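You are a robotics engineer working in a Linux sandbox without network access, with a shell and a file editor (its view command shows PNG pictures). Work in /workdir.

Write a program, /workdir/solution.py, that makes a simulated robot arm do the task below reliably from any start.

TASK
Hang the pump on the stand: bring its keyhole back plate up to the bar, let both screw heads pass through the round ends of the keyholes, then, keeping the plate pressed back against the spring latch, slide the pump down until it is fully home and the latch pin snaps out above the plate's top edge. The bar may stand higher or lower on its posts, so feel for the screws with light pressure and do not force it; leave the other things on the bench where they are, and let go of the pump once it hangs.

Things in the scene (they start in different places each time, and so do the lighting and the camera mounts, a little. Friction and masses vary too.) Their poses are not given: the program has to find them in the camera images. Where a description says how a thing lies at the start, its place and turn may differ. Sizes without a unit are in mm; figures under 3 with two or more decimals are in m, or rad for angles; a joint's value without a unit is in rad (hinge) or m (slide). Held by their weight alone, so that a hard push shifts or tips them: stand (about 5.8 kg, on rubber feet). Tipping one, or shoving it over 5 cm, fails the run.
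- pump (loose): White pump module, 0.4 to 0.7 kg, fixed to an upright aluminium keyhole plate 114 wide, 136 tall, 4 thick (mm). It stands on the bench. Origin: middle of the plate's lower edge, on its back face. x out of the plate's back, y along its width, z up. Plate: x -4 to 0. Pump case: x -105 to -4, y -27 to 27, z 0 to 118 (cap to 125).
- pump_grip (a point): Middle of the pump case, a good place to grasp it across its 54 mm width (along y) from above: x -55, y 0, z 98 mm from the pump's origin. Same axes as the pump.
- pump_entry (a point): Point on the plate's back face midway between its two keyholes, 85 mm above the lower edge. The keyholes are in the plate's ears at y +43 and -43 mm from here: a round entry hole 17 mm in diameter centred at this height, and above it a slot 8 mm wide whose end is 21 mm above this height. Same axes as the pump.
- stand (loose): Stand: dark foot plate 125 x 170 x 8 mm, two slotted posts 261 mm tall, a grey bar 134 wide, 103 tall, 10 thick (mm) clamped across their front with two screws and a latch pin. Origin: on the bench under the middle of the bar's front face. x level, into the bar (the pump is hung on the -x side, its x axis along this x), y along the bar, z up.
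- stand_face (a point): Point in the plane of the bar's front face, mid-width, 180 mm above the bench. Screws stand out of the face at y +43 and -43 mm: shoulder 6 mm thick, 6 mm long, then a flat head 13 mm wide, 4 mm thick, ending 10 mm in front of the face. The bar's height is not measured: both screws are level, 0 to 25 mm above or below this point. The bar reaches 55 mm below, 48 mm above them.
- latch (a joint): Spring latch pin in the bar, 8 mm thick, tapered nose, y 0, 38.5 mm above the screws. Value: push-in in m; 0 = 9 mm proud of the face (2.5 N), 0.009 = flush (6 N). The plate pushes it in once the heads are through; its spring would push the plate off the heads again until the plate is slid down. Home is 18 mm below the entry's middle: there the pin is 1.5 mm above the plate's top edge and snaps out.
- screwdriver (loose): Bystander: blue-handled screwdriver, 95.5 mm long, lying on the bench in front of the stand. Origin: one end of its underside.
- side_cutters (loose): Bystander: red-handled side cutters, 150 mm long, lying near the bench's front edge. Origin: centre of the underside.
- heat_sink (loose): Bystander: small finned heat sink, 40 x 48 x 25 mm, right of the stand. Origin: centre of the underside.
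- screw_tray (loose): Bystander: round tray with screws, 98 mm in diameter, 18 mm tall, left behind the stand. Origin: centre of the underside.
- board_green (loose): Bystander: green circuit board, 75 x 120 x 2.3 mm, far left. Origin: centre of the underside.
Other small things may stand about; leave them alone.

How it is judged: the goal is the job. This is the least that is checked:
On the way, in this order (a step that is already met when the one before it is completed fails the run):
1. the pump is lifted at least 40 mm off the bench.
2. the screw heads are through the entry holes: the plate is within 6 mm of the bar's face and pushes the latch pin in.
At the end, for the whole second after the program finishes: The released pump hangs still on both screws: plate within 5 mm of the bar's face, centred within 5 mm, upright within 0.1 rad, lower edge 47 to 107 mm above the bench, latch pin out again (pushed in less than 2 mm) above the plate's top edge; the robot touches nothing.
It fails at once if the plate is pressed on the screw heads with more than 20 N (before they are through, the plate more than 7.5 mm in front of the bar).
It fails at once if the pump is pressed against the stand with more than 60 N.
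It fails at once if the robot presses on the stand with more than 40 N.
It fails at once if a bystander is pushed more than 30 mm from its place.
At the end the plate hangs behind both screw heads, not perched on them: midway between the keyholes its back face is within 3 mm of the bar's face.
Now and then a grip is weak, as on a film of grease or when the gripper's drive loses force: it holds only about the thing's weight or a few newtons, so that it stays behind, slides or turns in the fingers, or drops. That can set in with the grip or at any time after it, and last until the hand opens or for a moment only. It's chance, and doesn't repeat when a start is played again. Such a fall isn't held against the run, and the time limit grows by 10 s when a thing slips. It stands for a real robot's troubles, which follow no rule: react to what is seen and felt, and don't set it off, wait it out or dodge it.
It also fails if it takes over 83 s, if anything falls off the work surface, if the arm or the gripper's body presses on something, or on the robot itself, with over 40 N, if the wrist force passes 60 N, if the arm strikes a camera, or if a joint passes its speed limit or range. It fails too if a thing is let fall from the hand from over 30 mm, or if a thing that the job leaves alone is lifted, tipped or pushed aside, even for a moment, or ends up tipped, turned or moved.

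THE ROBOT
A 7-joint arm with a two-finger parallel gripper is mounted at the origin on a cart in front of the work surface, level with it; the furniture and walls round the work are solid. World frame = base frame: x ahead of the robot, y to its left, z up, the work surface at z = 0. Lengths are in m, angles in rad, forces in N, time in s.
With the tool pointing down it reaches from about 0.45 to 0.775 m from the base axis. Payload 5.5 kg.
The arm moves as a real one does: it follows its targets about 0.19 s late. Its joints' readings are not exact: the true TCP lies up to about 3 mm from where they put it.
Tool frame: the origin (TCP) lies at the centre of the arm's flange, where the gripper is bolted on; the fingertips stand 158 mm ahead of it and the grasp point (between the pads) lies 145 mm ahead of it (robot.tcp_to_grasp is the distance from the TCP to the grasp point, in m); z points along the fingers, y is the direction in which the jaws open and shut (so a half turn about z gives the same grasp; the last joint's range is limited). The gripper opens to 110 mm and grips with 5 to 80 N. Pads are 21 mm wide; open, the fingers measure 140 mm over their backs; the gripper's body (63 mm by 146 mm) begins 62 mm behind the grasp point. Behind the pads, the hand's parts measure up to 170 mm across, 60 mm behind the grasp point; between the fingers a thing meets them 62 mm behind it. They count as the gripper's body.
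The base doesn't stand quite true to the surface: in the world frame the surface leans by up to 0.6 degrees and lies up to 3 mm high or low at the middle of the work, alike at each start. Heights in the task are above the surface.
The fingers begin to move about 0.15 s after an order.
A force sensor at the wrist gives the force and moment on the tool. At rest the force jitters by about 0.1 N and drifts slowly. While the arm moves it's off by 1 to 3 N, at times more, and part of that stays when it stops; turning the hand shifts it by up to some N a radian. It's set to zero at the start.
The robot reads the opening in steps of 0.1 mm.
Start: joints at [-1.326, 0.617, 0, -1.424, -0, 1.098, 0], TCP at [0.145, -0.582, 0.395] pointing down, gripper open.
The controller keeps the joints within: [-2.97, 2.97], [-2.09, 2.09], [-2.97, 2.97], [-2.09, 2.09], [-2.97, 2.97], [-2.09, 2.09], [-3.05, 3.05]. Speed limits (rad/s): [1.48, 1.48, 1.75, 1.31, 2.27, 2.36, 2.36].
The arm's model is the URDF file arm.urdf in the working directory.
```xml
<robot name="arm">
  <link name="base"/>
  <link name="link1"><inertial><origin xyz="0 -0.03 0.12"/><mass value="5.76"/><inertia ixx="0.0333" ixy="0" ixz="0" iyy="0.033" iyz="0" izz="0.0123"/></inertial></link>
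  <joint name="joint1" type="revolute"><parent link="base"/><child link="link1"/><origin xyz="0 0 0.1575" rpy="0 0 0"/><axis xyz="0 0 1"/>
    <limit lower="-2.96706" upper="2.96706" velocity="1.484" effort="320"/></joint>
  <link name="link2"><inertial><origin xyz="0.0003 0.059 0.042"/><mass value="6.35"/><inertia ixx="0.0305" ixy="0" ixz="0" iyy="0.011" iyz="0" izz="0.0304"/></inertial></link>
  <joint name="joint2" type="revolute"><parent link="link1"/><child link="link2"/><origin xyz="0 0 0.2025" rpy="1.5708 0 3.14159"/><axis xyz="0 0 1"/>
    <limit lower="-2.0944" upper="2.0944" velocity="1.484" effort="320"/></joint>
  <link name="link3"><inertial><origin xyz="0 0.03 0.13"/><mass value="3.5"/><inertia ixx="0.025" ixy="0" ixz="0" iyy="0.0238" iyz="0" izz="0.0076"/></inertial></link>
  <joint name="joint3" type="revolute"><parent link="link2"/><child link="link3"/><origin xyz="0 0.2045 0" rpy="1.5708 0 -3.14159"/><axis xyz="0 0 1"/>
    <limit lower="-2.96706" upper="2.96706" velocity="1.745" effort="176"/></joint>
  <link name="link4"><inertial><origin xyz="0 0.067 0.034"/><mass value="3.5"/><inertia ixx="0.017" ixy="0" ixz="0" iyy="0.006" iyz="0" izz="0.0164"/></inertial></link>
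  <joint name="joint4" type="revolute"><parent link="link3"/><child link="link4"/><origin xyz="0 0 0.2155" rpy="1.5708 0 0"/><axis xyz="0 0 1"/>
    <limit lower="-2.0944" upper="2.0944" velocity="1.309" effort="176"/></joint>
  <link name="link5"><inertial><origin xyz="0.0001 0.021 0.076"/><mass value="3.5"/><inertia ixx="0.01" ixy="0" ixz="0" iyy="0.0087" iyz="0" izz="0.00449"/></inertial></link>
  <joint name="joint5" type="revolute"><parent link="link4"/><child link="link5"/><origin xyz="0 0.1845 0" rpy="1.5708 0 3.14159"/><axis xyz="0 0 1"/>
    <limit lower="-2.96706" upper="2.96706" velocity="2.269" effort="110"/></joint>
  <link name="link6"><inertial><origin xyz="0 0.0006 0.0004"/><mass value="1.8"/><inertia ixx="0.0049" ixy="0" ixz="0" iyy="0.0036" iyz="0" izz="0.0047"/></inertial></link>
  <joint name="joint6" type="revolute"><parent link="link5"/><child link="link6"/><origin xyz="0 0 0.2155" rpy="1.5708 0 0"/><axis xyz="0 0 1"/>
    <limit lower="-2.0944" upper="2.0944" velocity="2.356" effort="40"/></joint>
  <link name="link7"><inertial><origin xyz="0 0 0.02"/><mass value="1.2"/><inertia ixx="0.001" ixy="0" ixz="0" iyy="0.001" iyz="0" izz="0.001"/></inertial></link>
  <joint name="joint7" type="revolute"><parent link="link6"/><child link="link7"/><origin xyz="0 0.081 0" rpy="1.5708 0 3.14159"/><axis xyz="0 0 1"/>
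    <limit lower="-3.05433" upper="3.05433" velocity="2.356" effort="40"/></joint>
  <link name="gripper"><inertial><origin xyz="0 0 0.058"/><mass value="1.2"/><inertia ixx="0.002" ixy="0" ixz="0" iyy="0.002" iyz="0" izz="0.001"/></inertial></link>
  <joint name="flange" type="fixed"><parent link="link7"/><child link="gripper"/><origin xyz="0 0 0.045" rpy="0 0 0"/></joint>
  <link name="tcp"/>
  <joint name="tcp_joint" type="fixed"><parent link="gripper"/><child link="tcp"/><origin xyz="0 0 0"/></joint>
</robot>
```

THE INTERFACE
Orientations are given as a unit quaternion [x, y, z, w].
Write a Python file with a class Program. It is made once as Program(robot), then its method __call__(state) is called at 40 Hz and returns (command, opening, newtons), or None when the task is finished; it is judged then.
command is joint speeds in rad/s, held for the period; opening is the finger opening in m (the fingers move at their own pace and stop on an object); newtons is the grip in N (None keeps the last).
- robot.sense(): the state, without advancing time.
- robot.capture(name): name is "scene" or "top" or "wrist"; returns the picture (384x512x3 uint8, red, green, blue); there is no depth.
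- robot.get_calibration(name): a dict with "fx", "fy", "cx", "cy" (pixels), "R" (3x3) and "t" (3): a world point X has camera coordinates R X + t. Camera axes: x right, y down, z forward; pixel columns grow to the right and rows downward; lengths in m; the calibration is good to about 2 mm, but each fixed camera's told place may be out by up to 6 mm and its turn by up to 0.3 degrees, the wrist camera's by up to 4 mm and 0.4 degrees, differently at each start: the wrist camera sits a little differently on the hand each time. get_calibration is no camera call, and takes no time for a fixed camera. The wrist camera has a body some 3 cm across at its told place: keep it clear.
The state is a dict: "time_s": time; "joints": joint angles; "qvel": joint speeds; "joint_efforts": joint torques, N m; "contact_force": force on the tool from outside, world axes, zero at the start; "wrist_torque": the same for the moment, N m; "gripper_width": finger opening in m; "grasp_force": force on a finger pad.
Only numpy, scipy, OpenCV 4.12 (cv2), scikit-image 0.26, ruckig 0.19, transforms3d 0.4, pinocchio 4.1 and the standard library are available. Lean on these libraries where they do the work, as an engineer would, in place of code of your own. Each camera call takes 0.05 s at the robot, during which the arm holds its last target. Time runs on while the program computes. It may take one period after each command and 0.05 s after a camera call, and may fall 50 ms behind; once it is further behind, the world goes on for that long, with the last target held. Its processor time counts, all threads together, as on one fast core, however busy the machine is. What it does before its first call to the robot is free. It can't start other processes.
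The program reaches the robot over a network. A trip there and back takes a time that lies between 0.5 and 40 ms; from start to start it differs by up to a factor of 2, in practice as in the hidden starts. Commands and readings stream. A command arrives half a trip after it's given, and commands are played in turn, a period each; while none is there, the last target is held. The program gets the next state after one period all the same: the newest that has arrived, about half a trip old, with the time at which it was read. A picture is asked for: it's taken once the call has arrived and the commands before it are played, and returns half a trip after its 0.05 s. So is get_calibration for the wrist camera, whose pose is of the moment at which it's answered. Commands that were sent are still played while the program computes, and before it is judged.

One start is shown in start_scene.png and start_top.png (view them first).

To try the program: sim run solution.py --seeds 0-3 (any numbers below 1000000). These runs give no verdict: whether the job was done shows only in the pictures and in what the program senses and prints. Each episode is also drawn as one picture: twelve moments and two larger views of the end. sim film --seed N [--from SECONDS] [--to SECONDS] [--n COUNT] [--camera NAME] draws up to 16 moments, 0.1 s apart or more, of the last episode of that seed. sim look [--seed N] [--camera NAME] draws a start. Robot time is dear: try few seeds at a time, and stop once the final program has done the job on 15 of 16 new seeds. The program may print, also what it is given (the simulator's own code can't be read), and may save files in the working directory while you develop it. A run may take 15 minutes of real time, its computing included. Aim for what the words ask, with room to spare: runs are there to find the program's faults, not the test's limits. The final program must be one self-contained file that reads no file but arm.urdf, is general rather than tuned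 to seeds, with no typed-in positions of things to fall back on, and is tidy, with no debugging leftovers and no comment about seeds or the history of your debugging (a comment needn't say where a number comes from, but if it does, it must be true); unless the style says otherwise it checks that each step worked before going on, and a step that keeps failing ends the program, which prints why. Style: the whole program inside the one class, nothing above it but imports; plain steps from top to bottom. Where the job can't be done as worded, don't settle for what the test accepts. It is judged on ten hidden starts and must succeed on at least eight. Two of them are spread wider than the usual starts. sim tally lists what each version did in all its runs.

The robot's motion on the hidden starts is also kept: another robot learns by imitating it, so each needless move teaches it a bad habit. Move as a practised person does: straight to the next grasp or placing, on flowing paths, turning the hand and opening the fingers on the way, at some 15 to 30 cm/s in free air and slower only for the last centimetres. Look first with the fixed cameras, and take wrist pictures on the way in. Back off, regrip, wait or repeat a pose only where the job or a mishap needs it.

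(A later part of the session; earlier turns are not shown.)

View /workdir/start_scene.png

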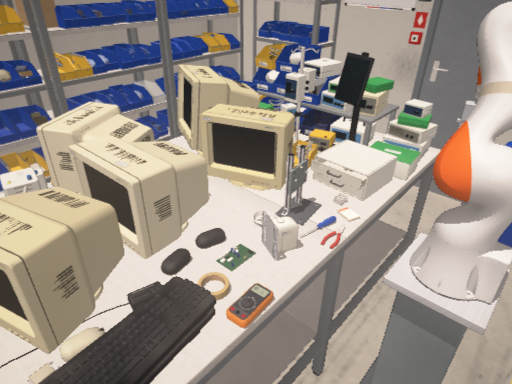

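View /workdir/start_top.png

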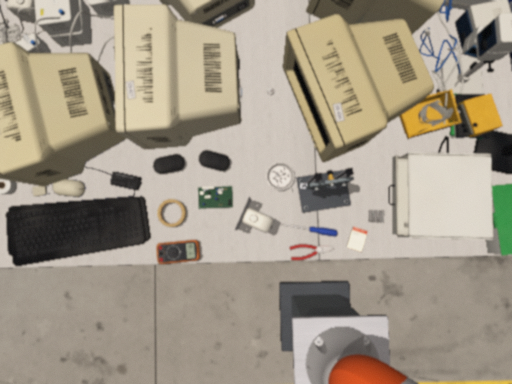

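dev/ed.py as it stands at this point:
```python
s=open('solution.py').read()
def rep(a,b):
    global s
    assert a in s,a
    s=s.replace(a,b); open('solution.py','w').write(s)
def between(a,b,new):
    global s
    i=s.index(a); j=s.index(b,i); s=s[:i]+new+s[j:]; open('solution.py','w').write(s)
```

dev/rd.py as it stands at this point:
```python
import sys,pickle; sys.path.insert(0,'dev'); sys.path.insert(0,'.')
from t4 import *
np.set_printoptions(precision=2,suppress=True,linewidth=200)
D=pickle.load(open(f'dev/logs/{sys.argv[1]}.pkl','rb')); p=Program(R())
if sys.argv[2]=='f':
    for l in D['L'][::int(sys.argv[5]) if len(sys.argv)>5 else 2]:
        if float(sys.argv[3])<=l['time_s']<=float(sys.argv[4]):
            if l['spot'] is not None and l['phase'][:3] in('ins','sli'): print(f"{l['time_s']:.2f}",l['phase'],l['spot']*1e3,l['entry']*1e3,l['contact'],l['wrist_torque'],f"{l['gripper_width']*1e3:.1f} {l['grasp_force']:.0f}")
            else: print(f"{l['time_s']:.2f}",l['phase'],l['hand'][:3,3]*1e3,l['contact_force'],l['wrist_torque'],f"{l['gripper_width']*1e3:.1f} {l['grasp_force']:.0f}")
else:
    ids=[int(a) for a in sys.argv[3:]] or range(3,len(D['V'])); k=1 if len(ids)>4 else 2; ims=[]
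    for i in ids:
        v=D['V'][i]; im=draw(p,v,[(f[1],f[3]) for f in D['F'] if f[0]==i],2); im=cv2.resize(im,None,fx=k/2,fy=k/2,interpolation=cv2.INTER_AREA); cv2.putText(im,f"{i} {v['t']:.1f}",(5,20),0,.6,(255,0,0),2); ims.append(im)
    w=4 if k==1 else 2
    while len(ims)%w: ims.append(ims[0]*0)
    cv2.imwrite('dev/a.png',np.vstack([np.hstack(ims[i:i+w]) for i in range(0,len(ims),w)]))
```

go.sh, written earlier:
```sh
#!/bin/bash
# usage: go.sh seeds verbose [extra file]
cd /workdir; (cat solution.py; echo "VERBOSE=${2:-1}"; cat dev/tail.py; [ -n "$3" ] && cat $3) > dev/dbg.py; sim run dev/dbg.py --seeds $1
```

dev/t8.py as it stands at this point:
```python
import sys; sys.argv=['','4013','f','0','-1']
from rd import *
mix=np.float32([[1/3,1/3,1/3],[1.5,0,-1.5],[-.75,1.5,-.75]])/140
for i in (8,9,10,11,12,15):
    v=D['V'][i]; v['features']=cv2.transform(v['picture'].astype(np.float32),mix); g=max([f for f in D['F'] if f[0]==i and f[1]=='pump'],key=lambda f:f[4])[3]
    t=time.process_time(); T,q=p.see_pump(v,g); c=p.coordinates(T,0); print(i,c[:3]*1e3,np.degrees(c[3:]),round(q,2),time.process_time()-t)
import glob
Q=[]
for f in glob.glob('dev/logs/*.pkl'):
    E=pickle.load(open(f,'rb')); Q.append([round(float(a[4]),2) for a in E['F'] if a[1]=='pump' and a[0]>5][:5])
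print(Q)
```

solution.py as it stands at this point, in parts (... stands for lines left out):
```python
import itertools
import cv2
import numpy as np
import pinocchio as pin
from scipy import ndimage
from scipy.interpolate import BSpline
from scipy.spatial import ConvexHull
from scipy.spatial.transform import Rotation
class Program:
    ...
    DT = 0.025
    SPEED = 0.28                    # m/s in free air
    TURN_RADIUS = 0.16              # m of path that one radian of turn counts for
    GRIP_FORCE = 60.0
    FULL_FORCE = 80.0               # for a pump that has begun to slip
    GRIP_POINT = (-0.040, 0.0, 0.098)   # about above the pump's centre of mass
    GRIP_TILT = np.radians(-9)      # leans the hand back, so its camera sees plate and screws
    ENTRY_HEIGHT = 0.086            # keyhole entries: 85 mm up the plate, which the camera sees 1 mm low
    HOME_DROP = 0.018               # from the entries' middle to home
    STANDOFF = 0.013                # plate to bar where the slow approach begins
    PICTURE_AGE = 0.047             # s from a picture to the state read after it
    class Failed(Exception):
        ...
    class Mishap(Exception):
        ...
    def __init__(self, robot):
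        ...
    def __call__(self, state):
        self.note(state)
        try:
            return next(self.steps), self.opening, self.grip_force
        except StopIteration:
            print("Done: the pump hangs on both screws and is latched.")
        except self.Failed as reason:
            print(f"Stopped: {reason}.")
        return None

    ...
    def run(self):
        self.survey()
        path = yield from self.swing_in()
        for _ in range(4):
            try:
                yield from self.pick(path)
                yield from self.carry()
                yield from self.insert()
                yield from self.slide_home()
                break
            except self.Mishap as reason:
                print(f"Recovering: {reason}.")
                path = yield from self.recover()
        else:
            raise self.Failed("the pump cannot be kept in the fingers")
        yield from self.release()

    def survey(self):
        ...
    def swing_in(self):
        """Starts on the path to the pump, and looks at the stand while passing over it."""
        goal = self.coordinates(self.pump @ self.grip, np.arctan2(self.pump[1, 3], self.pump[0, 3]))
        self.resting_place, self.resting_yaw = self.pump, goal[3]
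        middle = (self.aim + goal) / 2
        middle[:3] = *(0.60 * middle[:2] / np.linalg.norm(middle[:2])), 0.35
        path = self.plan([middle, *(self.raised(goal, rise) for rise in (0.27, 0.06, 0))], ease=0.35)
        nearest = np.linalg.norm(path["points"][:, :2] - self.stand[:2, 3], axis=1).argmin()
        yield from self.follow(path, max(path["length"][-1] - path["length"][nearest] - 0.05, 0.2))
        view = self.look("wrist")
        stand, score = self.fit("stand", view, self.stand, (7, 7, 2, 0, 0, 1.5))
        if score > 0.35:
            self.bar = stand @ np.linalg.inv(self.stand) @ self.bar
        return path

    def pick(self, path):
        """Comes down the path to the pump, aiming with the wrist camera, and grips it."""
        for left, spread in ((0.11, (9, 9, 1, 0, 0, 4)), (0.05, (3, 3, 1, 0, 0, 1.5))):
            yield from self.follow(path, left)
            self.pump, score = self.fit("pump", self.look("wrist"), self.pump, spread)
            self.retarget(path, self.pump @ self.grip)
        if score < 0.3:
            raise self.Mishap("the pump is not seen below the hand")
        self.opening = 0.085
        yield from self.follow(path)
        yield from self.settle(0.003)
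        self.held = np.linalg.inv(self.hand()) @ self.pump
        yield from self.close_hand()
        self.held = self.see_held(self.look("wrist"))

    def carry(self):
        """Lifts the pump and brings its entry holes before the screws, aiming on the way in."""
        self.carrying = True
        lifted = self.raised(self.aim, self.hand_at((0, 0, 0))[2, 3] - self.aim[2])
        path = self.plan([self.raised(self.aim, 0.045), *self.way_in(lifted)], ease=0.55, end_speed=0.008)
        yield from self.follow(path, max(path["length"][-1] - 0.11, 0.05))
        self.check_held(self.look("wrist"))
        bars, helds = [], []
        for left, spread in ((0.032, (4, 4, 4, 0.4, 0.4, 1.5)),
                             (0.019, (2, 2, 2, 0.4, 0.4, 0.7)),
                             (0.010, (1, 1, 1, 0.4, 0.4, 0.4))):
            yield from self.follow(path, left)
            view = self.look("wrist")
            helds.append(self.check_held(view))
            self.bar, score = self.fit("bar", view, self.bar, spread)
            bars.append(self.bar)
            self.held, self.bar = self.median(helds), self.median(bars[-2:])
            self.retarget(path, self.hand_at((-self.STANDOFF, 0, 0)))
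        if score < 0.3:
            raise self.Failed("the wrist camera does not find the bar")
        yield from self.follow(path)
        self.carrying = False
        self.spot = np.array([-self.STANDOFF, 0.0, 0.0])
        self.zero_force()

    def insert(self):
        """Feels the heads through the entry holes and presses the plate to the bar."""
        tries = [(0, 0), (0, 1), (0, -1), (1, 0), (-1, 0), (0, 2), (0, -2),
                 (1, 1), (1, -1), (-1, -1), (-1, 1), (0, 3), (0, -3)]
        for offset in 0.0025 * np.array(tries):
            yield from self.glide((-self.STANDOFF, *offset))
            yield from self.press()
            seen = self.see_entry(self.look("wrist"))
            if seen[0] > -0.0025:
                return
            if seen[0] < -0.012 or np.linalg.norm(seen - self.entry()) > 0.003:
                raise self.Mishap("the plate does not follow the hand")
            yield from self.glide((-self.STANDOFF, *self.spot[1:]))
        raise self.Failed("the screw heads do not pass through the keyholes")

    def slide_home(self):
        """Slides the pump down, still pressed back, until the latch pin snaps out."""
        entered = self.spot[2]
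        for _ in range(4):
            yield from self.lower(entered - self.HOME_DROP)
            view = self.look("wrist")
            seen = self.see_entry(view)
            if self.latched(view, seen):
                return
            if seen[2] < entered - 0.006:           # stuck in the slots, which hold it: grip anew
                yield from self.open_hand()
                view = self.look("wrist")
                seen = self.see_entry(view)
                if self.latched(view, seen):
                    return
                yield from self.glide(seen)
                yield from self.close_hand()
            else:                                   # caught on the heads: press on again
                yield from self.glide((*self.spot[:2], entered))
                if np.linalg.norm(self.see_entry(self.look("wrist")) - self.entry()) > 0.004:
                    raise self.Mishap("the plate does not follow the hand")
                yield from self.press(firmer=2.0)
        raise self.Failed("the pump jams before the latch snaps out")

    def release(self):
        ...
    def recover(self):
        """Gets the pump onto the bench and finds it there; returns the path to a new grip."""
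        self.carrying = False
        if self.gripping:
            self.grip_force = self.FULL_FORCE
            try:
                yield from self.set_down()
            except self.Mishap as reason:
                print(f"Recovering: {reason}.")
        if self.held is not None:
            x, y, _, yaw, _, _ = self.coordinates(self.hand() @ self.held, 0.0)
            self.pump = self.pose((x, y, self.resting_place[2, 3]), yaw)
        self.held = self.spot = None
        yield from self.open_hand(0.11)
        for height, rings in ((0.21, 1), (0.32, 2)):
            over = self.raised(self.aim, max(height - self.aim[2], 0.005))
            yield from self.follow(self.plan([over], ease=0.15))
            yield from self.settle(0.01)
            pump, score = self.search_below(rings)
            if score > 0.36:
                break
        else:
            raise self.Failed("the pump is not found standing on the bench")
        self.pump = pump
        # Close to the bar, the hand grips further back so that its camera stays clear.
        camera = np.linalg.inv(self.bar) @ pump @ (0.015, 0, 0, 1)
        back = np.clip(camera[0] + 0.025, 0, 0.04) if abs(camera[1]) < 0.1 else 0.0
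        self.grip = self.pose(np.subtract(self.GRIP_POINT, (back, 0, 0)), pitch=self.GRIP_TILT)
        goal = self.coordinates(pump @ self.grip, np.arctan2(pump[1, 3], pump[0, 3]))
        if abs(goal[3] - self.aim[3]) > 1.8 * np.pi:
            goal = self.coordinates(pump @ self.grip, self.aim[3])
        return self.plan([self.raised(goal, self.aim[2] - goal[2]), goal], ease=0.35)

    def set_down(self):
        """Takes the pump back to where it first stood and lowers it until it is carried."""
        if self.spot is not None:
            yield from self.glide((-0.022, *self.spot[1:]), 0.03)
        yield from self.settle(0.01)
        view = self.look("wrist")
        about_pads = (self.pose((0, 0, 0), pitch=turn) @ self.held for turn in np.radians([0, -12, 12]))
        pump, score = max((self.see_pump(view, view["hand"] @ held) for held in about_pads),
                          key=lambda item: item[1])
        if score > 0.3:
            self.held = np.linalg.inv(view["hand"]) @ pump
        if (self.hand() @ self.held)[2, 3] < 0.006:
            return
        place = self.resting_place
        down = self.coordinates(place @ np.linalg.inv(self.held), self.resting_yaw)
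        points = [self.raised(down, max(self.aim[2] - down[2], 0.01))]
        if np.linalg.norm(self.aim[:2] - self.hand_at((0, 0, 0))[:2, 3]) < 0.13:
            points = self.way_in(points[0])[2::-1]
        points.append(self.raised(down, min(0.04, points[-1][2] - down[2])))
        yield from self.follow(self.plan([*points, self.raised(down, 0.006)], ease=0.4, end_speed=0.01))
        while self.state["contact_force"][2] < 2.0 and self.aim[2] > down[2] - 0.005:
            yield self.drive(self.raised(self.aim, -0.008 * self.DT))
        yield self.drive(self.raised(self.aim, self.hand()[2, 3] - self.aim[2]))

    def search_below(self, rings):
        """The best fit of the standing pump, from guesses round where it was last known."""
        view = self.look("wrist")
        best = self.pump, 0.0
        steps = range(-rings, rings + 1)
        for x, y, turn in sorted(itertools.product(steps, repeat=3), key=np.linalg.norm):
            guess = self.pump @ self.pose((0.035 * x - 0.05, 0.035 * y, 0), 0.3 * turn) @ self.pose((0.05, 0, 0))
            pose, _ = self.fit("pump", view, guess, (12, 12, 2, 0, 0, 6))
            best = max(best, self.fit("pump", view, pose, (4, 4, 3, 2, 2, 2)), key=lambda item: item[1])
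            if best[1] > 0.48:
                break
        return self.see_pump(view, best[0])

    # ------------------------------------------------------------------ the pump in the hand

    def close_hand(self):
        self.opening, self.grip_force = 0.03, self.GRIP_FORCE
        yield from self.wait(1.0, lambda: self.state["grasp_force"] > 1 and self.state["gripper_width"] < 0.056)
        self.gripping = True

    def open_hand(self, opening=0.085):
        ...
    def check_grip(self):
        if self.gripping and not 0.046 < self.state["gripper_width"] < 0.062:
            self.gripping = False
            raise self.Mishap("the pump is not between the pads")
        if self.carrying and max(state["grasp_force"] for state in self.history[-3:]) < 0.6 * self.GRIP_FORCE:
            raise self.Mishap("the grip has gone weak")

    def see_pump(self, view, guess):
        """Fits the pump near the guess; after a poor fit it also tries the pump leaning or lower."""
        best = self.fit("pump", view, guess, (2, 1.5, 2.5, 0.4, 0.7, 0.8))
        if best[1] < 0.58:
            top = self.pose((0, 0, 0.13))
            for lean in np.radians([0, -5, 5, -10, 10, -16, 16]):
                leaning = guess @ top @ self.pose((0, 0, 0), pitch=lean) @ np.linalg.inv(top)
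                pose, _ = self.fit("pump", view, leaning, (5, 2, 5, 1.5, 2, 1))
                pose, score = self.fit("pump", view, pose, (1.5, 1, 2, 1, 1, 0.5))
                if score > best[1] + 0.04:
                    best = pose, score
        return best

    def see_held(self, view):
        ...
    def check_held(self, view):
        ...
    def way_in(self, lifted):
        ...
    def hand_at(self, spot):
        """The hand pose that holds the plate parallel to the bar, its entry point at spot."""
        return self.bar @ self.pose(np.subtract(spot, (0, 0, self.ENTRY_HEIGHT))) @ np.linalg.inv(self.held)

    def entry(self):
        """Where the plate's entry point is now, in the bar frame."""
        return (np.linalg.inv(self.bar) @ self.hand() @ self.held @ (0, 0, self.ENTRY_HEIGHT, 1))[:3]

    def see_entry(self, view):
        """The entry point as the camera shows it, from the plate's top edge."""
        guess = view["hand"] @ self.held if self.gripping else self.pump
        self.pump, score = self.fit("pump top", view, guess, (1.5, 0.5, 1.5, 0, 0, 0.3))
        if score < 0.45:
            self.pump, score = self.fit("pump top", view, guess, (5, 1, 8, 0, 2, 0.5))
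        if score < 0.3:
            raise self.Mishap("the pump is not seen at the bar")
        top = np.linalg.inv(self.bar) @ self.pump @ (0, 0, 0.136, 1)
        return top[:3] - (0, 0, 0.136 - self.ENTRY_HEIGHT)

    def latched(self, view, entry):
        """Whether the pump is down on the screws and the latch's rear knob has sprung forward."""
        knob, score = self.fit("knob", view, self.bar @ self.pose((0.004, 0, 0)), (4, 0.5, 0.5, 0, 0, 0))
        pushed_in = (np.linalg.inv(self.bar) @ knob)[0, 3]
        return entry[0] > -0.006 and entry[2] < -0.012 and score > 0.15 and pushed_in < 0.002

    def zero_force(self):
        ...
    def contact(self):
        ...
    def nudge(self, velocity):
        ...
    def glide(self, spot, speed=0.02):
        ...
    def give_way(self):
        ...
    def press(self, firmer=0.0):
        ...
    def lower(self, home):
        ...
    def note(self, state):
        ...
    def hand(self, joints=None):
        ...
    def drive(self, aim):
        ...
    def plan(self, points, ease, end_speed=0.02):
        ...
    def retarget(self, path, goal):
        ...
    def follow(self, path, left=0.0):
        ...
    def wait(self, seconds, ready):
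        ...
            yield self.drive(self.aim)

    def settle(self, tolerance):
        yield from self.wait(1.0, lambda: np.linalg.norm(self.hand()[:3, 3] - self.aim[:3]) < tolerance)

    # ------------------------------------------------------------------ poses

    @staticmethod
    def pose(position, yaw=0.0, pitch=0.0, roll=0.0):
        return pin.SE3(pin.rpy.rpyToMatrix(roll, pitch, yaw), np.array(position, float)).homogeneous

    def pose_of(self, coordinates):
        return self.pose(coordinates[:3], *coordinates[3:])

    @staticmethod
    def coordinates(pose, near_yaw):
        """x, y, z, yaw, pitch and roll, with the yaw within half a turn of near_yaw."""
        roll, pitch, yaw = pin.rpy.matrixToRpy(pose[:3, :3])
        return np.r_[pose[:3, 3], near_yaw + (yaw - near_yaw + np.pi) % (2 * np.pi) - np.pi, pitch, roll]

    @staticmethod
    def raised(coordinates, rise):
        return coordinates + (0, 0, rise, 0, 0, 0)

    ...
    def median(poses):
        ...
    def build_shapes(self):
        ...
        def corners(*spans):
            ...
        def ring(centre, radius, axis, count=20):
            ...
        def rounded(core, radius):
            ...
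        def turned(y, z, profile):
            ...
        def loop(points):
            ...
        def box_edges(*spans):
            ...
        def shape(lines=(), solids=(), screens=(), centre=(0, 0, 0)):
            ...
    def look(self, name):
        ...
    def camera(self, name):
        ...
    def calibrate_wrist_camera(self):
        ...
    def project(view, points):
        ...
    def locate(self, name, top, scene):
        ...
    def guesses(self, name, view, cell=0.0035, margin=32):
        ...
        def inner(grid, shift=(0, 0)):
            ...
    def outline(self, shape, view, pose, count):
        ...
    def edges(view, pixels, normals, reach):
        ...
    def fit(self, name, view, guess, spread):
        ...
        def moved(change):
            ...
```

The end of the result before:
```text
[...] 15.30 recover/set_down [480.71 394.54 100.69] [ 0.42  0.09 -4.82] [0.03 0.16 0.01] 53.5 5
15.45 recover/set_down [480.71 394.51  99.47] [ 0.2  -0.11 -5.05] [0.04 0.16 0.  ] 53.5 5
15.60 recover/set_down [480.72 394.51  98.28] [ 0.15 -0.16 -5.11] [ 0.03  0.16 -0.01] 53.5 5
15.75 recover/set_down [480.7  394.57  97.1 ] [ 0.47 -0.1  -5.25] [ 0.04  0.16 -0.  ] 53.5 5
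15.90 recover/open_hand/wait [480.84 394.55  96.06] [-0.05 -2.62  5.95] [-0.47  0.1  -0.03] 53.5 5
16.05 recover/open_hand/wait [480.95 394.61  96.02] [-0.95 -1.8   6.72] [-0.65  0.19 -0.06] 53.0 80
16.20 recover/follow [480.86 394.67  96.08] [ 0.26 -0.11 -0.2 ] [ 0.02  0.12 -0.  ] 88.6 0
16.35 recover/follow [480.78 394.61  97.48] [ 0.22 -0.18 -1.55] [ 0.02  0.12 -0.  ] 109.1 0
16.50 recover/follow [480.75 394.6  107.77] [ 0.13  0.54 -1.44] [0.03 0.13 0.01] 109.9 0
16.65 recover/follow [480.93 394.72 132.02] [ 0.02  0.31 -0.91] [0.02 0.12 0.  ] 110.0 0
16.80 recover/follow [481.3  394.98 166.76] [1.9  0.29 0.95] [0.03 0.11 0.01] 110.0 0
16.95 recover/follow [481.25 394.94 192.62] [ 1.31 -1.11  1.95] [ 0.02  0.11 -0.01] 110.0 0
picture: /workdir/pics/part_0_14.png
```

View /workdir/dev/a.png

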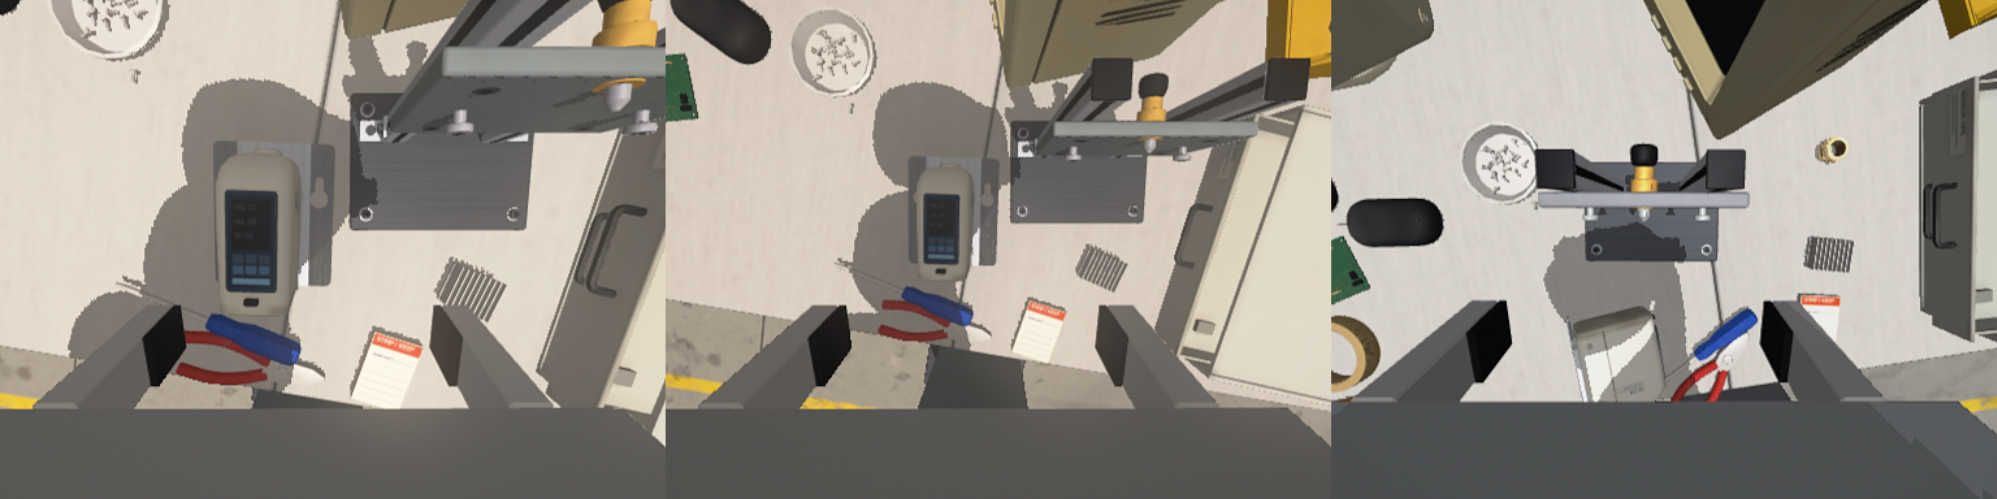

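```bash
cd /workdir; python - <<'E'
import sys; sys.path.insert(0,'dev')
from ed import *
rep("if best[1] < 0.58:","if best[1] < 0.53:")
rep("except self.Failed as reason:","except (self.Failed, self.Mishap) as reason:")
rep("""                yield from self.insert()
                yield from self.slide_home()
""","""                seen = yield from self.insert()
                yield from self.slide_home(seen)
""")
rep("""            if seen[0] > -0.0025:
                return
""","""            if seen[0] > -0.0025 or self.in_slots(seen, self.spot[2]):
                return seen
""")
rep('"""Feels the heads through the entry holes and presses the plate to the bar."""','"""Feels the heads through the entry holes, presses the plate to the bar and returns its entry point."""')
rep("def slide_home(self):","def slide_home(self, seen):")
rep("yield from self.lower(entered - self.HOME_DROP)","yield from self.lower(entered - self.HOME_DROP + self.entry()[2] - seen[2])")
rep("if seen[2] < entered - 0.006:           # stuck in the slots, which hold it: grip anew","if self.in_slots(seen, entered):        # stuck where the screws hold it: grip anew")
rep("""                if np.linalg.norm(self.see_entry(self.look("wrist")) - self.entry()) > 0.004:
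""","""                seen = self.see_entry(self.look("wrist"))
                if np.linalg.norm(seen - self.entry()) > 0.004:
""")
rep("""    def latched(self""",'''    @staticmethod
    def in_slots(entry, entered):
        return entry[0] > -0.006 and entry[2] < entered - 0.006

    def latched(self''')
rep("""        if self.spot is not None:
            yield from self.glide((-0.022, *self.spot[1:]), 0.03)
""","""        while self.spot is not None and self.spot[0] > -0.022:
            if self.contact()[0] > 7.0:
                raise self.Failed("the pump is caught on the screws")
            yield self.nudge((-0.015, self.give_way(), 0))
""")
rep("""        for left, spread in ((0.032, (4, 4, 4, 0.4, 0.4, 1.5)),
                             (0.019, (2, 2, 2, 0.4, 0.4, 0.7)),
                             (0.010, (1, 1, 1, 0.4, 0.4, 0.4))):
""","""        for left in (0.032, 0.019, 0.010):
""")
rep("""self.fit("bar", view, self.bar, spread)""","self.see_bar(view)")
rep("""        if score < 0.3:
            raise self.Failed("the wrist camera does not find the bar")""","""        if score < 0.4:
            raise self.Failed("the wrist camera does not find the bar")""")
rep("    def see_entry(self",'''    def see_bar(self, view):
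        """Fits the bar near its estimate; after a poor fit, over its whole range of heights."""
        best = self.fit("bar", view, self.bar, (2, 2, 2.5, 0.4, 0.4, 0.7))
        if best[1] < 0.5:
            for rise in (0, -0.012, 0.012, -0.026, 0.026, -0.04, 0.04):
                pose, _ = self.fit("bar", view, self.bar @ self.pose((0, 0, rise)), (6, 6, 5, 0.2, 0.2, 1.5))
                best = max(best, self.fit("bar", view, pose, (1.5, 1.5, 2.5, 0.4, 0.4, 0.5)), key=lambda item: item[1])
        return best

    def see_entry(self''')
rep("""        for left, spread in ((0.11, (9, 9, 1, 0, 0, 4)), (0.05, (3, 3, 1, 0, 0, 1.5))):
            yield from self.follow(path, left)
            self.pump, score = self.fit("pump", self.look("wrist"), self.pump, spread)
""","""        for left in (0.11, 0.05):
            yield from self.follow(path, left)
            self.pump, score = self.see_standing(self.look("wrist"), 1, (1, 0, 0))
""")
rep("""            pump, score = self.search_below(rings)
""","""            view = self.look("wrist")
            pump, score = self.see_pump(view, self.see_standing(view, rings, (4, 2, 2))[0])
""")
between("    def search_below(","    # ------------------------------------------------------------------ the pump in the hand","")
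rep("    def see_pump(self",'''    def see_standing(self, view, rings, freedom):
        """Fits the pump on the bench, trying guesses further out until one fits well.

        freedom is the uncertainty of its height (mm), roll and pitch (degrees).
        """
        best = self.pump, 0.0
        for x, y, turn in sorted(itertools.product(range(-rings, rings + 1), repeat=3), key=np.linalg.norm):
            guess = self.pump @ self.pose((0.03 * x - 0.05, 0.03 * y, 0), 0.28 * turn) @ self.pose((0.05, 0, 0))
            pose, _ = self.fit("pump", view, guess, (9, 9, 0, 0, 0, 4.5))
            best = max(best, self.fit("pump", view, pose, (3, 3, *freedom, 1.5)), key=lambda item: item[1])
            if best[1] > 0.43:
                break
        return best

    def see_pump(self''')
E
cat > dev/t9.py <<'E'
import sys; sys.argv=['','4013','f','0','-1']
from rd import *
import glob
mix=np.float32([[1/3,1/3,1/3],[1.5,0,-1.5],[-.75,1.5,-.75]])/140; rng=np.random.default_rng(0)
for f in sorted(glob.glob('dev/logs/*.pkl')):
    E=pickle.load(open(f,'rb')); out=f[-8:-4]
    for name in ('pump','bar'):
        a=[a for a in E['F'] if a[1]==name and a[0]>3]
        if not a: continue
        a=a[0]; v=E['V'][a[0]]; v['features']=cv2.transform(v['picture'].astype(np.float32),mix); er=[];Q=[];ts=[]
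        for k in range(12):
            t=time.process_time()
            if name=='pump':
                p.pump=a[3]@p.pose((*rng.uniform(-.018,.018,2),.002),rng.uniform(-.2,.2)); T,q=p.see_standing(v,1,(1,0,0))
            else:
                p.bar=a[3]@p.pose(rng.uniform(-1,1,3)*((.01,.01,.04) if k%2 else (.004,.004,.005)),rng.uniform(-.02,.02)); T,q=p.see_bar(v)
            er.append(np.linalg.norm(T[:3,3]-a[3][:3,3])*1e3);Q.append(q); ts.append(time.process_time()-t)
        out+=f' | {name} q0 {a[4]:.2f} q {min(Q):.2f} err {np.sort(er)[-3:].round(1)} t {np.median(ts):.2f} {max(ts):.2f}'
    print(out)
E
OMP_NUM_THREADS=1 python dev/t9.py
```

```text
14bb | pump q0 0.41 q 0.40 err [1.  1.  1.1] t 0.85 1.03 | bar q0 0.61 q 0.60 err [0.1 0.1 0.1] t 0.02 0.35
2ed3 | pump q0 0.64 q 0.63 err [0.6 0.6 0.6] t 0.04 0.24 | bar q0 0.59 q 0.59 err [0.1 0.1 0.1] t 0.09 0.35
3e14 | pump q0 0.53 q 0.51 err [0.7 0.7 0.7] t 0.04 0.22
4013 | pump q0 0.48 q 0.48 err [0.5 0.5 0.5] t 0.04 0.23 | bar q0 0.58 q 0.58 err [0. 0. 0.] t 0.09 0.25
6b13 | pump q0 0.50 q 0.49 err [1. 1. 1.] t 0.02 0.03 | bar q0 0.63 q 0.63 err [0.  0.1 0.1] t 0.02 0.27
7ca1 | pump q0 0.50 q 0.47 err [0.9 0.9 0.9] t 0.04 0.05 | bar q0 0.65 q 0.56 err [0.1 0.1 0.1] t 0.03 0.41
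7ca6 | pump q0 0.68 q 0.67 err [0.8 0.8 0.8] t 0.03 0.04 | bar q0 0.63 q 0.62 err [0. 0. 0.] t 0.17 0.39
84a5 | pump q0 0.60 q 0.60 err [1.2 1.2 1.3] t 0.04 0.05 | bar q0 0.60 q 0.60 err [0. 0. 0.] t 0.18 0.39
8715 | pump q0 0.55 q 0.54 err [0.6 0.7 0.7] t 0.04 0.08 | bar q0 0.61 q 0.61 err [0. 0. 0.] t 0.15 0.41
995f | pump q0 0.48 q 0.46 err [0.4 0.4 0.4] t 0.04 0.04 | bar q0 0.59 q 0.59 err [0.  0.1 0.1] t 0.17 0.42
acc2 | pump q0 0.51 q 0.50 err [0.4 0.4 0.4] t 0.04 0.05 | bar q0 0.59 q 0.59 err [0. 0. 0.] t 0.15 0.40
d5e3 | pump q0 0.63 q 0.62 err [0.9 0.9 0.9] t 0.03 0.04 | bar q0 0.59 q 0.59 err [0.  0.1 0.1] t 0.02 0.33
d815 | pump q0 0.56 q 0.56 err [0.9 0.9 0.9] t 0.04 0.04 | bar q0 0.56 q 0.54 err [0.  0.  0.2] t 0.03 0.37
dc28 | pump q0 0.43 q 0.44 err [0.3 0.3 0.3] t 0.04 0.05 | bar q0 0.62 q 0.61 err [0. 0. 0.] t 0.12 0.28
f66a | pump q0 0.57 q 0.56 err [1.4 1.4 1.4] t 0.03 0.04 | bar q0 0.62 q 0.62 err [0. 0. 0.] t 0.13 0.44
```

```bash
cd /workdir; sed -i 's/if best\[1\] > 0.43:/if best[1] > 0.37:/; s/if score > 0.36:/if score > 0.33:/' solution.py; cat > dev/x.py <<'E'
    n=0
    def lower(s,home):
        s.n+=1; print('lower',s.n,round(home*1e3,1),(s.entry()*1e3).round(1))
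        if s.n==1:
            yield from s.glide((-.003,0,0)); yield from s.wait(.5,lambda:False)
            yield from s.glide((-.003,0,-.003),.004); yield from s.wait(.3,lambda:False)
        elif s.n==2:
            for v in super().lower(home):
                yield v
                if s.spot[2]<-.008: break
            yield from s.wait(.5,lambda:False)
        else: yield from super().lower(home)
E
dev/go.sh 15 0 dev/x.py; sed -n 1,470p solution.py; awk 'length>115{print FILENAME": "FNR": "length}' solution.py
```

```text
seed 15: ran (20.29 s, 0.34 s of it while the program computed)
  peaks (forces smoothed over 0.04 s; joint_speed as a share of its limit): {'wrist_N': 12.25, 'joint_speed': 0.68}
  printed:
    lower 1 -17.4 [-0.4 -0.1 -0.5]
    lower 2 -15.5 [-0.4 -0.1 -0.6]
    home contact z -8.4 pin contact x -9.7 y drift 0.0
    Done: the pump hangs on both screws and is latched.
    log 0344  swing_in@0.0 pick@4.1 carry@7.2 insert@11.8 slide_home@13.8 release@18.1 @18.9 peak contact [12.3  2.5  7.1]
seed 15 drawn, picture: /workdir/pics/film_19_15.png
1 run
import itertools

import cv2
import numpy as np
import pinocchio as pin
from scipy import ndimage
from scipy.interpolate import BSpline
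from scipy.spatial import ConvexHull
from scipy.spatial.transform import Rotation


class Program:
    """Hangs the pump on the stand's two screws.

    The job is the generator run(), which yields one joint-speed command per period.
    Poses are 4x4 matrices in m. The hand frame lies at the grasp point, with z up the
    fingers and x towards the wrist camera. The bar frame has the stand's axes and lies
    on the bar's face, midway between the screws.
    """

    DT = 0.025
    SPEED = 0.28                    # m/s in free air
    TURN_RADIUS = 0.16              # m of path that one radian of turn counts for
    GRIP_FORCE = 60.0
    FULL_FORCE = 80.0               # for a pump that has begun to slip
    GRIP_POINT = (-0.040, 0.0, 0.098)   # about above the pump's centre of mass
    GRIP_TILT = np.radians(-9)      # leans the hand back, so its camera sees plate and screws
    ENTRY_HEIGHT = 0.086            # keyhole entries: 85 mm up the plate, which the camera sees 1 mm low
    HOME_DROP = 0.018               # from the entries' middle to home
    STANDOFF = 0.013                # plate to bar where the slow approach begins
    PICTURE_AGE = 0.047             # s from a picture to the state read after it

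    class Failed(Exception):
        """A step keeps failing: the program ends."""

    class Mishap(Exception):
        """The pump is not where it should be: it must be gripped anew."""

    def __init__(self, robot):
        cv2.setNumThreads(1)
        self.arm = pin.buildModelFromUrdf("arm.urdf")
        self.arm_data = self.arm.createData()
        self.tcp = self.arm.getFrameId("tcp")
        self.build_shapes()
        self.grip = self.pose(self.GRIP_POINT, pitch=self.GRIP_TILT)
        self.robot = robot
        self.tcp_to_hand = self.pose((0, 0, robot.tcp_to_grasp), pitch=np.pi)
        self.state = robot.sense()
        self.history = [self.state]
        self.joints = np.array(self.state["joints"])        # the joints' target
        self.aim = self.coordinates(self.hand(), self.joints[0])  # the hand's target
        self.opening, self.grip_force = 0.11, self.GRIP_FORCE
        self.gripping = False
        self.carrying = False       # in free air, where a weak grip is cause to set the pump down
        self.held = None            # the pump's pose in the hand frame
        self.spot = None            # the entry point's target in the bar frame, while at the bar
        self.steps = self.run()

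    def __call__(self, state):
        self.note(state)
        try:
            return next(self.steps), self.opening, self.grip_force
        except StopIteration:
            print("Done: the pump hangs on both screws and is latched.")
        except (self.Failed, self.Mishap) as reason:
            print(f"Stopped: {reason}.")
        return None

    # ------------------------------------------------------------------ the job

    def run(self):
        self.survey()
        path = yield from self.swing_in()
        for _ in range(4):
            try:
                yield from self.pick(path)
                yield from self.carry()
                seen = yield from self.insert()
                yield from self.slide_home(seen)
                break
            except self.Mishap as reason:
                print(f"Recovering: {reason}.")
                path = yield from self.recover()
        else:
            raise self.Failed("the pump cannot be kept in the fingers")
        yield from self.release()

    def survey(self):
        """Finds the pump, the stand and the bar's height with the fixed cameras."""
        top, scene = self.look("top"), self.look("scene")
        self.pump = self.locate("pump", top, scene)
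        self.stand = self.locate("stand", top, scene)
        seen, _ = self.fit("stand", scene, self.stand, (8, 8, 5, 0, 0, 1))
        bar, _ = self.fit("bar", scene, seen @ self.pose((0, 0, 0.18)), (1, 1, 15, 0, 0, 0))
        height = np.clip((np.linalg.inv(seen) @ bar)[2, 3], 0.155, 0.205)
        self.bar = self.stand @ self.pose((0, 0, height))
        self.calibrate_wrist_camera()

    def swing_in(self):
        """Starts on the path to the pump, and looks at the stand while passing over it."""
        goal = self.coordinates(self.pump @ self.grip, np.arctan2(self.pump[1, 3], self.pump[0, 3]))
        self.resting_place, self.resting_yaw = self.pump, goal[3]
        middle = (self.aim + goal) / 2
        middle[:3] = *(0.60 * middle[:2] / np.linalg.norm(middle[:2])), 0.35
        path = self.plan([middle, *(self.raised(goal, rise) for rise in (0.27, 0.06, 0))], ease=0.35)
        nearest = np.linalg.norm(path["points"][:, :2] - self.stand[:2, 3], axis=1).argmin()
        yield from self.follow(path, max(path["length"][-1] - path["length"][nearest] - 0.05, 0.2))
        view = self.look("wrist")
        stand, score = self.fit("stand", view, self.stand, (7, 7, 2, 0, 0, 1.5))
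        if score > 0.35:
            self.bar = stand @ np.linalg.inv(self.stand) @ self.bar
        return path

    def pick(self, path):
        """Comes down the path to the pump, aiming with the wrist camera, and grips it."""
        for left in (0.11, 0.05):
            yield from self.follow(path, left)
            self.pump, score = self.see_standing(self.look("wrist"), 1, (1, 0, 0))
            self.retarget(path, self.pump @ self.grip)
        if score < 0.3:
            raise self.Mishap("the pump is not seen below the hand")
        self.opening = 0.085
        yield from self.follow(path)
        yield from self.settle(0.003)
        self.held = np.linalg.inv(self.hand()) @ self.pump
        yield from self.close_hand()
        self.held = self.see_held(self.look("wrist"))

    def carry(self):
        """Lifts the pump and brings its entry holes before the screws, aiming on the way in."""
        self.carrying = True
        lifted = self.raised(self.aim, self.hand_at((0, 0, 0))[2, 3] - self.aim[2])
        path = self.plan([self.raised(self.aim, 0.045), *self.way_in(lifted)], ease=0.55, end_speed=0.008)
        yield from self.follow(path, max(path["length"][-1] - 0.11, 0.05))
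        self.check_held(self.look("wrist"))
        bars, helds = [], []
        for left in (0.032, 0.019, 0.010):
            yield from self.follow(path, left)
            view = self.look("wrist")
            helds.append(self.check_held(view))
            self.bar, score = self.see_bar(view)
            bars.append(self.bar)
            self.held, self.bar = self.median(helds), self.median(bars[-2:])
            self.retarget(path, self.hand_at((-self.STANDOFF, 0, 0)))
        if score < 0.4:
            raise self.Failed("the wrist camera does not find the bar")
        yield from self.follow(path)
        self.carrying = False
        self.spot = np.array([-self.STANDOFF, 0.0, 0.0])
        self.zero_force()

    def insert(self):
        """Feels the heads through the entry holes, presses the plate to the bar and returns its entry point."""
        tries = [(0, 0), (0, 1), (0, -1), (1, 0), (-1, 0), (0, 2), (0, -2),
                 (1, 1), (1, -1), (-1, -1), (-1, 1), (0, 3), (0, -3)]
        for offset in 0.0025 * np.array(tries):
            yield from self.glide((-self.STANDOFF, *offset))
            yield from self.press()
            seen = self.see_entry(self.look("wrist"))
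            if seen[0] > -0.0025 or self.in_slots(seen, self.spot[2]):
                return seen
            if seen[0] < -0.012 or np.linalg.norm(seen - self.entry()) > 0.003:
                raise self.Mishap("the plate does not follow the hand")
            yield from self.glide((-self.STANDOFF, *self.spot[1:]))
        raise self.Failed("the screw heads do not pass through the keyholes")

    def slide_home(self, seen):
        """Slides the pump down, still pressed back, until the latch pin snaps out."""
        entered = self.spot[2]
        for _ in range(4):
            yield from self.lower(entered - self.HOME_DROP + self.entry()[2] - seen[2])
            view = self.look("wrist")
            seen = self.see_entry(view)
            if self.latched(view, seen):
                return
            if self.in_slots(seen, entered):        # stuck where the screws hold it: grip anew
                yield from self.open_hand()
                view = self.look("wrist")
                seen = self.see_entry(view)
                if self.latched(view, seen):
                    return
                yield from self.glide(seen)
                yield from self.close_hand()
            else:                                   # caught on the heads: press on again
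                yield from self.glide((*self.spot[:2], entered))
                seen = self.see_entry(self.look("wrist"))
                if np.linalg.norm(seen - self.entry()) > 0.004:
                    raise self.Mishap("the plate does not follow the hand")
                yield from self.press(firmer=2.0)
        raise self.Failed("the pump jams before the latch snaps out")

    def release(self):
        """Lets go, draws the hand away and checks that the pump stays latched."""
        yield from self.open_hand()
        away = self.coordinates(self.pose_of(self.aim) @ self.pose((0, 0, 0.06)), self.aim[3])
        yield from self.follow(self.plan([away], ease=0.15))
        yield from self.settle(0.005)
        view = self.look("wrist")
        if not self.latched(view, self.see_entry(view)):
            raise self.Failed("the pump is not seen to hang latched")

    # ------------------------------------------------------------------ mishaps

    def recover(self):
        """Gets the pump onto the bench and finds it there; returns the path to a new grip."""
        self.carrying = False
        if self.gripping:
            self.grip_force = self.FULL_FORCE
            try:
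                yield from self.set_down()
            except self.Mishap as reason:
                print(f"Recovering: {reason}.")
        if self.held is not None:
            x, y, _, yaw, _, _ = self.coordinates(self.hand() @ self.held, 0.0)
            self.pump = self.pose((x, y, self.resting_place[2, 3]), yaw)
        self.held = self.spot = None
        yield from self.open_hand(0.11)
        for height, rings in ((0.21, 1), (0.32, 2)):
            over = self.raised(self.aim, max(height - self.aim[2], 0.005))
            yield from self.follow(self.plan([over], ease=0.15))
            yield from self.settle(0.01)
            view = self.look("wrist")
            pump, score = self.see_pump(view, self.see_standing(view, rings, (4, 2, 2))[0])
            if score > 0.33:
                break
        else:
            raise self.Failed("the pump is not found standing on the bench")
        self.pump = pump
        # Close to the bar, the hand grips further back so that its camera stays clear.
        camera = np.linalg.inv(self.bar) @ pump @ (0.015, 0, 0, 1)
        back = np.clip(camera[0] + 0.025, 0, 0.04) if abs(camera[1]) < 0.1 else 0.0
        self.grip = self.pose(np.subtract(self.GRIP_POINT, (back, 0, 0)), pitch=self.GRIP_TILT)
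        goal = self.coordinates(pump @ self.grip, np.arctan2(pump[1, 3], pump[0, 3]))
        if abs(goal[3] - self.aim[3]) > 1.8 * np.pi:
            goal = self.coordinates(pump @ self.grip, self.aim[3])
        return self.plan([self.raised(goal, self.aim[2] - goal[2]), goal], ease=0.35)

    def set_down(self):
        """Takes the pump back to where it first stood and lowers it until it is carried."""
        while self.spot is not None and self.spot[0] > -0.022:
            if self.contact()[0] > 7.0:
                raise self.Failed("the pump is caught on the screws")
            yield self.nudge((-0.015, self.give_way(), 0))
        yield from self.settle(0.01)
        view = self.look("wrist")
        about_pads = (self.pose((0, 0, 0), pitch=turn) @ self.held for turn in np.radians([0, -12, 12]))
        pump, score = max((self.see_pump(view, view["hand"] @ held) for held in about_pads),
                          key=lambda item: item[1])
        if score > 0.3:
            self.held = np.linalg.inv(view["hand"]) @ pump
        if (self.hand() @ self.held)[2, 3] < 0.006:
            return
        place = self.resting_place
        down = self.coordinates(place @ np.linalg.inv(self.held), self.resting_yaw)
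        points = [self.raised(down, max(self.aim[2] - down[2], 0.01))]
        if np.linalg.norm(self.aim[:2] - self.hand_at((0, 0, 0))[:2, 3]) < 0.13:
            points = self.way_in(points[0])[2::-1]
        points.append(self.raised(down, min(0.04, points[-1][2] - down[2])))
        yield from self.follow(self.plan([*points, self.raised(down, 0.006)], ease=0.4, end_speed=0.01))
        while self.state["contact_force"][2] < 2.0 and self.aim[2] > down[2] - 0.005:
            yield self.drive(self.raised(self.aim, -0.008 * self.DT))
        yield self.drive(self.raised(self.aim, self.hand()[2, 3] - self.aim[2]))

    # ------------------------------------------------------------------ the pump in the hand

    def close_hand(self):
        self.opening, self.grip_force = 0.03, self.GRIP_FORCE
        yield from self.wait(1.0, lambda: self.state["grasp_force"] > 1 and self.state["gripper_width"] < 0.056)
        self.gripping = True

    def open_hand(self, opening=0.085):
        self.gripping, self.opening = False, opening
        yield from self.wait(1.0, lambda: self.state["gripper_width"] > 0.065)

    def check_grip(self):
        if self.gripping and not 0.046 < self.state["gripper_width"] < 0.062:
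            self.gripping = False
            raise self.Mishap("the pump is not between the pads")
        if self.carrying and max(state["grasp_force"] for state in self.history[-3:]) < 0.6 * self.GRIP_FORCE:
            raise self.Mishap("the grip has gone weak")

    def see_standing(self, view, rings, freedom):
        """Fits the pump on the bench, trying guesses further out until one fits well.

        freedom is the uncertainty of its height (mm), roll and pitch (degrees).
        """
        best = self.pump, 0.0
        for x, y, turn in sorted(itertools.product(range(-rings, rings + 1), repeat=3), key=np.linalg.norm):
            guess = self.pump @ self.pose((0.03 * x - 0.05, 0.03 * y, 0), 0.28 * turn) @ self.pose((0.05, 0, 0))
            pose, _ = self.fit("pump", view, guess, (9, 9, 0, 0, 0, 4.5))
            best = max(best, self.fit("pump", view, pose, (3, 3, *freedom, 1.5)), key=lambda item: item[1])
            if best[1] > 0.37:
                break
        return best

    def see_pump(self, view, guess):
        """Fits the pump near the guess; after a poor fit it also tries the pump leaning or lower."""
        best = self.fit("pump", view, guess, (2, 1.5, 2.5, 0.4, 0.7, 0.8))
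        if best[1] < 0.53:
            top = self.pose((0, 0, 0.13))
            for lean in np.radians([0, -5, 5, -10, 10, -16, 16]):
                leaning = guess @ top @ self.pose((0, 0, 0), pitch=lean) @ np.linalg.inv(top)
                pose, _ = self.fit("pump", view, leaning, (5, 2, 5, 1.5, 2, 1))
                pose, score = self.fit("pump", view, pose, (1.5, 1, 2, 1, 1, 0.5))
                if score > best[1] + 0.04:
                    best = pose, score
        return best

    def see_held(self, view):
        pump, score = self.see_pump(view, view["hand"] @ self.held)
        if score < 0.35:
            raise self.Mishap("the pump is not seen where it was gripped")
        return np.linalg.inv(view["hand"]) @ pump

    def check_held(self, view):
        """Measures the pump's pose in the hand, and checks that it has not slipped."""
        held = self.see_held(view)
        change = pin.log6(np.linalg.inv(self.held) @ held)
        if np.linalg.norm(change.linear) > 0.005 or np.linalg.norm(change.angular) > 0.04:
            raise self.Mishap("the pump has moved in the fingers")
        return held

    # ------------------------------------------------------------------ the pump at the bar

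    def way_in(self, lifted):
        """Guide points from a lifted pose to the standoff: turn beside the stand, then come in."""
        goal = self.coordinates(self.hand_at((-self.STANDOFF, 0, 0)), 0.0)
        ahead, aside, _ = self.bar[:3, :3].T @ (lifted - goal)[:3]
        lifted = lifted.copy()
        lifted[3] += 0.25 * (goal[3] - lifted[3])
        if abs(aside) < 0.14:
            lifted[:3] -= max(ahead + 0.03, 0) * self.bar[:3, 0]
        offsets = [(-0.055, np.clip(0.8 * aside, -0.19, 0.19), 0),
                   (-0.04, np.clip(0.2 * aside, -0.04, 0.04), 0), (-0.025, 0, 0)]
        return [lifted, *(goal + np.r_[self.bar[:3, :3] @ offset, 0, 0, 0] for offset in offsets), goal]

    def hand_at(self, spot):
        """The hand pose that holds the plate parallel to the bar, its entry point at spot."""
        return self.bar @ self.pose(np.subtract(spot, (0, 0, self.ENTRY_HEIGHT))) @ np.linalg.inv(self.held)

    def entry(self):
        """Where the plate's entry point is now, in the bar frame."""
        return (np.linalg.inv(self.bar) @ self.hand() @ self.held @ (0, 0, self.ENTRY_HEIGHT, 1))[:3]

    def see_bar(self, view):
        """Fits the bar near its estimate; after a poor fit, over its whole range of heights."""
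        best = self.fit("bar", view, self.bar, (2, 2, 2.5, 0.4, 0.4, 0.7))
        if best[1] < 0.5:
            for rise in (0, -0.012, 0.012, -0.026, 0.026, -0.04, 0.04):
                pose, _ = self.fit("bar", view, self.bar @ self.pose((0, 0, rise)), (6, 6, 5, 0.2, 0.2, 1.5))
                best = max(best, self.fit("bar", view, pose, (1.5, 1.5, 2.5, 0.4, 0.4, 0.5)), key=lambda item: item[1])
        return best

    def see_entry(self, view):
        """The entry point as the camera shows it, from the plate's top edge."""
        guess = view["hand"] @ self.held if self.gripping else self.pump
        self.pump, score = self.fit("pump top", view, guess, (1.5, 0.5, 1.5, 0, 0, 0.3))
        if score < 0.45:
            self.pump, score = self.fit("pump top", view, guess, (5, 1, 8, 0, 2, 0.5))
        if score < 0.3:
            raise self.Mishap("the pump is not seen at the bar")
        top = np.linalg.inv(self.bar) @ self.pump @ (0, 0, 0.136, 1)
        return top[:3] - (0, 0, 0.136 - self.ENTRY_HEIGHT)

    @staticmethod
    def in_slots(entry, entered):
        return entry[0] > -0.006 and entry[2] < entered - 0.006

    def latched(self, view, entry):
        """Whether the pump is down on the screws and the latch's rear knob has sprung forward."""
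        knob, score = self.fit("knob", view, self.bar @ self.pose((0.004, 0, 0)), (4, 0.5, 0.5, 0, 0, 0))
        pushed_in = (np.linalg.inv(self.bar) @ knob)[0, 3]
        return entry[0] > -0.006 and entry[2] < -0.012 and score > 0.15 and pushed_in < 0.002

    def zero_force(self):
        self.tare = np.mean([state["contact_force"] for state in self.history[-8:]], axis=0)

    def contact(self):
        """The stand's force on the pump, in the bar frame."""
        return self.bar[:3, :3].T @ (self.state["contact_force"] - self.tare)

    def nudge(self, velocity):
        """Moves the entry point's target for one period, in the bar frame."""
        self.spot = self.spot + np.multiply(velocity, self.DT)
        return self.drive(self.coordinates(self.hand_at(self.spot), self.aim[3]))

    def glide(self, spot, speed=0.02):
        count = int(np.ceil(np.linalg.norm(spot - self.spot) / (speed * self.DT)))
        for left in range(count, 0, -1):
            yield self.nudge((spot - self.spot) / (left * self.DT))

    def give_way(self):
        """A sideways speed that lets the screws guide the plate."""
        sideways = self.contact()[1]
        return 0.0003 * (sideways - np.clip(sideways, -1, 1))

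    def press(self, firmer=0.0):
        """Moves the plate towards the bar until it meets more than the latch's spring."""
        while self.spot[0] < 0.003:
            spring = np.interp(self.entry()[0], (-0.009, 0), (2.5, 6.0))
            if -self.contact()[0] > spring + 2.0 + firmer:
                break
            yield self.nudge((0.008 if self.spot[0] < -0.0003 else 0.003, self.give_way(), 0))
        # The arm lags behind its target: pull the target back to where it just keeps up the pressure.
        self.spot[0] = min(self.spot[0], self.entry()[0] + 0.0006)
        yield self.nudge((0, 0, 0))

    def lower(self, home):
        """Moves the plate down, pressed to the bar, until the screws carry it."""
        while self.spot[2] > home - 0.004:
            force = self.contact()
            if force[2] > 7.0:
                break
            inwards = 0.0002 * np.clip(force[0] + 7.0, -10, 2) if self.entry()[2] > home + 0.004 else 0.0
            yield self.nudge((inwards, self.give_way(), -0.016 if self.spot[2] > home + 0.002 else -0.003))
        self.spot[2] = max(self.spot[2], self.entry()[2])
        yield self.nudge((0, 0, 0))

    # ------------------------------------------------------------------ arm motion

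    def note(self, state):
        self.state = state
        if state["time_s"] > self.history[-1]["time_s"]:
            self.history = self.history[-40:] + [state]

    def hand(self, joints=None):
        joints = np.asarray(self.state["joints"] if joints is None else joints)
        pin.framesForwardKinematics(self.arm, self.arm_data, joints)
        return self.arm_data.oMf[self.tcp].homogeneous @ self.tcp_to_hand

    def drive(self, aim):
        """The joint speeds that take the hand's target to aim (x, y, z, yaw, pitch, roll)."""
        self.check_grip()
        self.aim = aim
        goal = self.pose_of(aim) @ np.linalg.inv(self.tcp_to_hand)
        limit = self.arm.upperPositionLimit - 0.025
        joints = self.joints.copy()
        # The elbow stays upright, unless swinging it keeps the last joint off its stop.
        wish = np.zeros(7)
        wish[2] = -2 * self.DT * joints[2]
        wish[6] = -20 * self.DT * (joints[6] - np.clip(joints[6], -2.7, 2.7))
        for _ in range(3):
            now = self.hand(joints) @ np.linalg.inv(self.tcp_to_hand)
            error = np.r_[goal[:3, 3] - now[:3, 3], pin.log3(goal[:3, :3] @ now[:3, :3].T)]
            jacobian = pin.computeFrameJacobian(self.arm, self.arm_data, joints, self.tcp,
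                                                pin.LOCAL_WORLD_ALIGNED)
            change = wish + np.linalg.pinv(jacobian, 1e-3) @ (error - jacobian @ wish)
            joints = np.clip(joints + change, -limit, limit)
            wish = np.zeros(7)
        speeds = (joints - self.joints) / self.DT
        speeds /= max(1.0, np.max(np.abs(speeds) / (0.85 * self.arm.velocityLimit)))
        self.joints = self.joints + speeds * self.DT
        return speeds

    def plan(self, points, ease, end_speed=0.02):
        """A spline from the present target, guided by points; it slows with the time constant ease."""
        degree = min(2, len(points))
        knots = np.r_[[0] * degree, np.linspace(0, 1, len(points) + 2 - degree), [1] * degree]
        curve = BSpline(knots, np.array([self.aim, *points]), degree)(np.linspace(0, 1, 200))
        # Where the wrist would come too near the shoulder for the elbow, the path bulges out.
        wrist = curve[:, :3] + Rotation.from_euler("ZYX", curve[:, 3:]).apply((0, 0, 0.271)) - (0, 0, 0.36)
        radius = np.linalg.norm(wrist[:, :2], axis=1)
        lack = np.sqrt(np.maximum(0.424 ** 2 - wrist[:, 2] ** 2, 0)) - radius
        curve[:, :2] += wrist[:, :2] * (np.maximum(lack, 0) / radius)[:, None]
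        steps = np.diff(curve, axis=0) * np.repeat([1, self.TURN_RADIUS], 3)
        length = np.r_[0, np.cumsum(np.linalg.norm(steps, axis=1) + 1e-9)]
        return dict(points=curve, length=length, done=0.0, speed=0.0, ease=ease,
                    end_speed=end_speed, shift=np.zeros(6), wanted_shift=np.zeros(6))

    def retarget(self, path, goal):
solution.py: 351: 119
solution.py: 565: 119
solution.py: 584: 120
```

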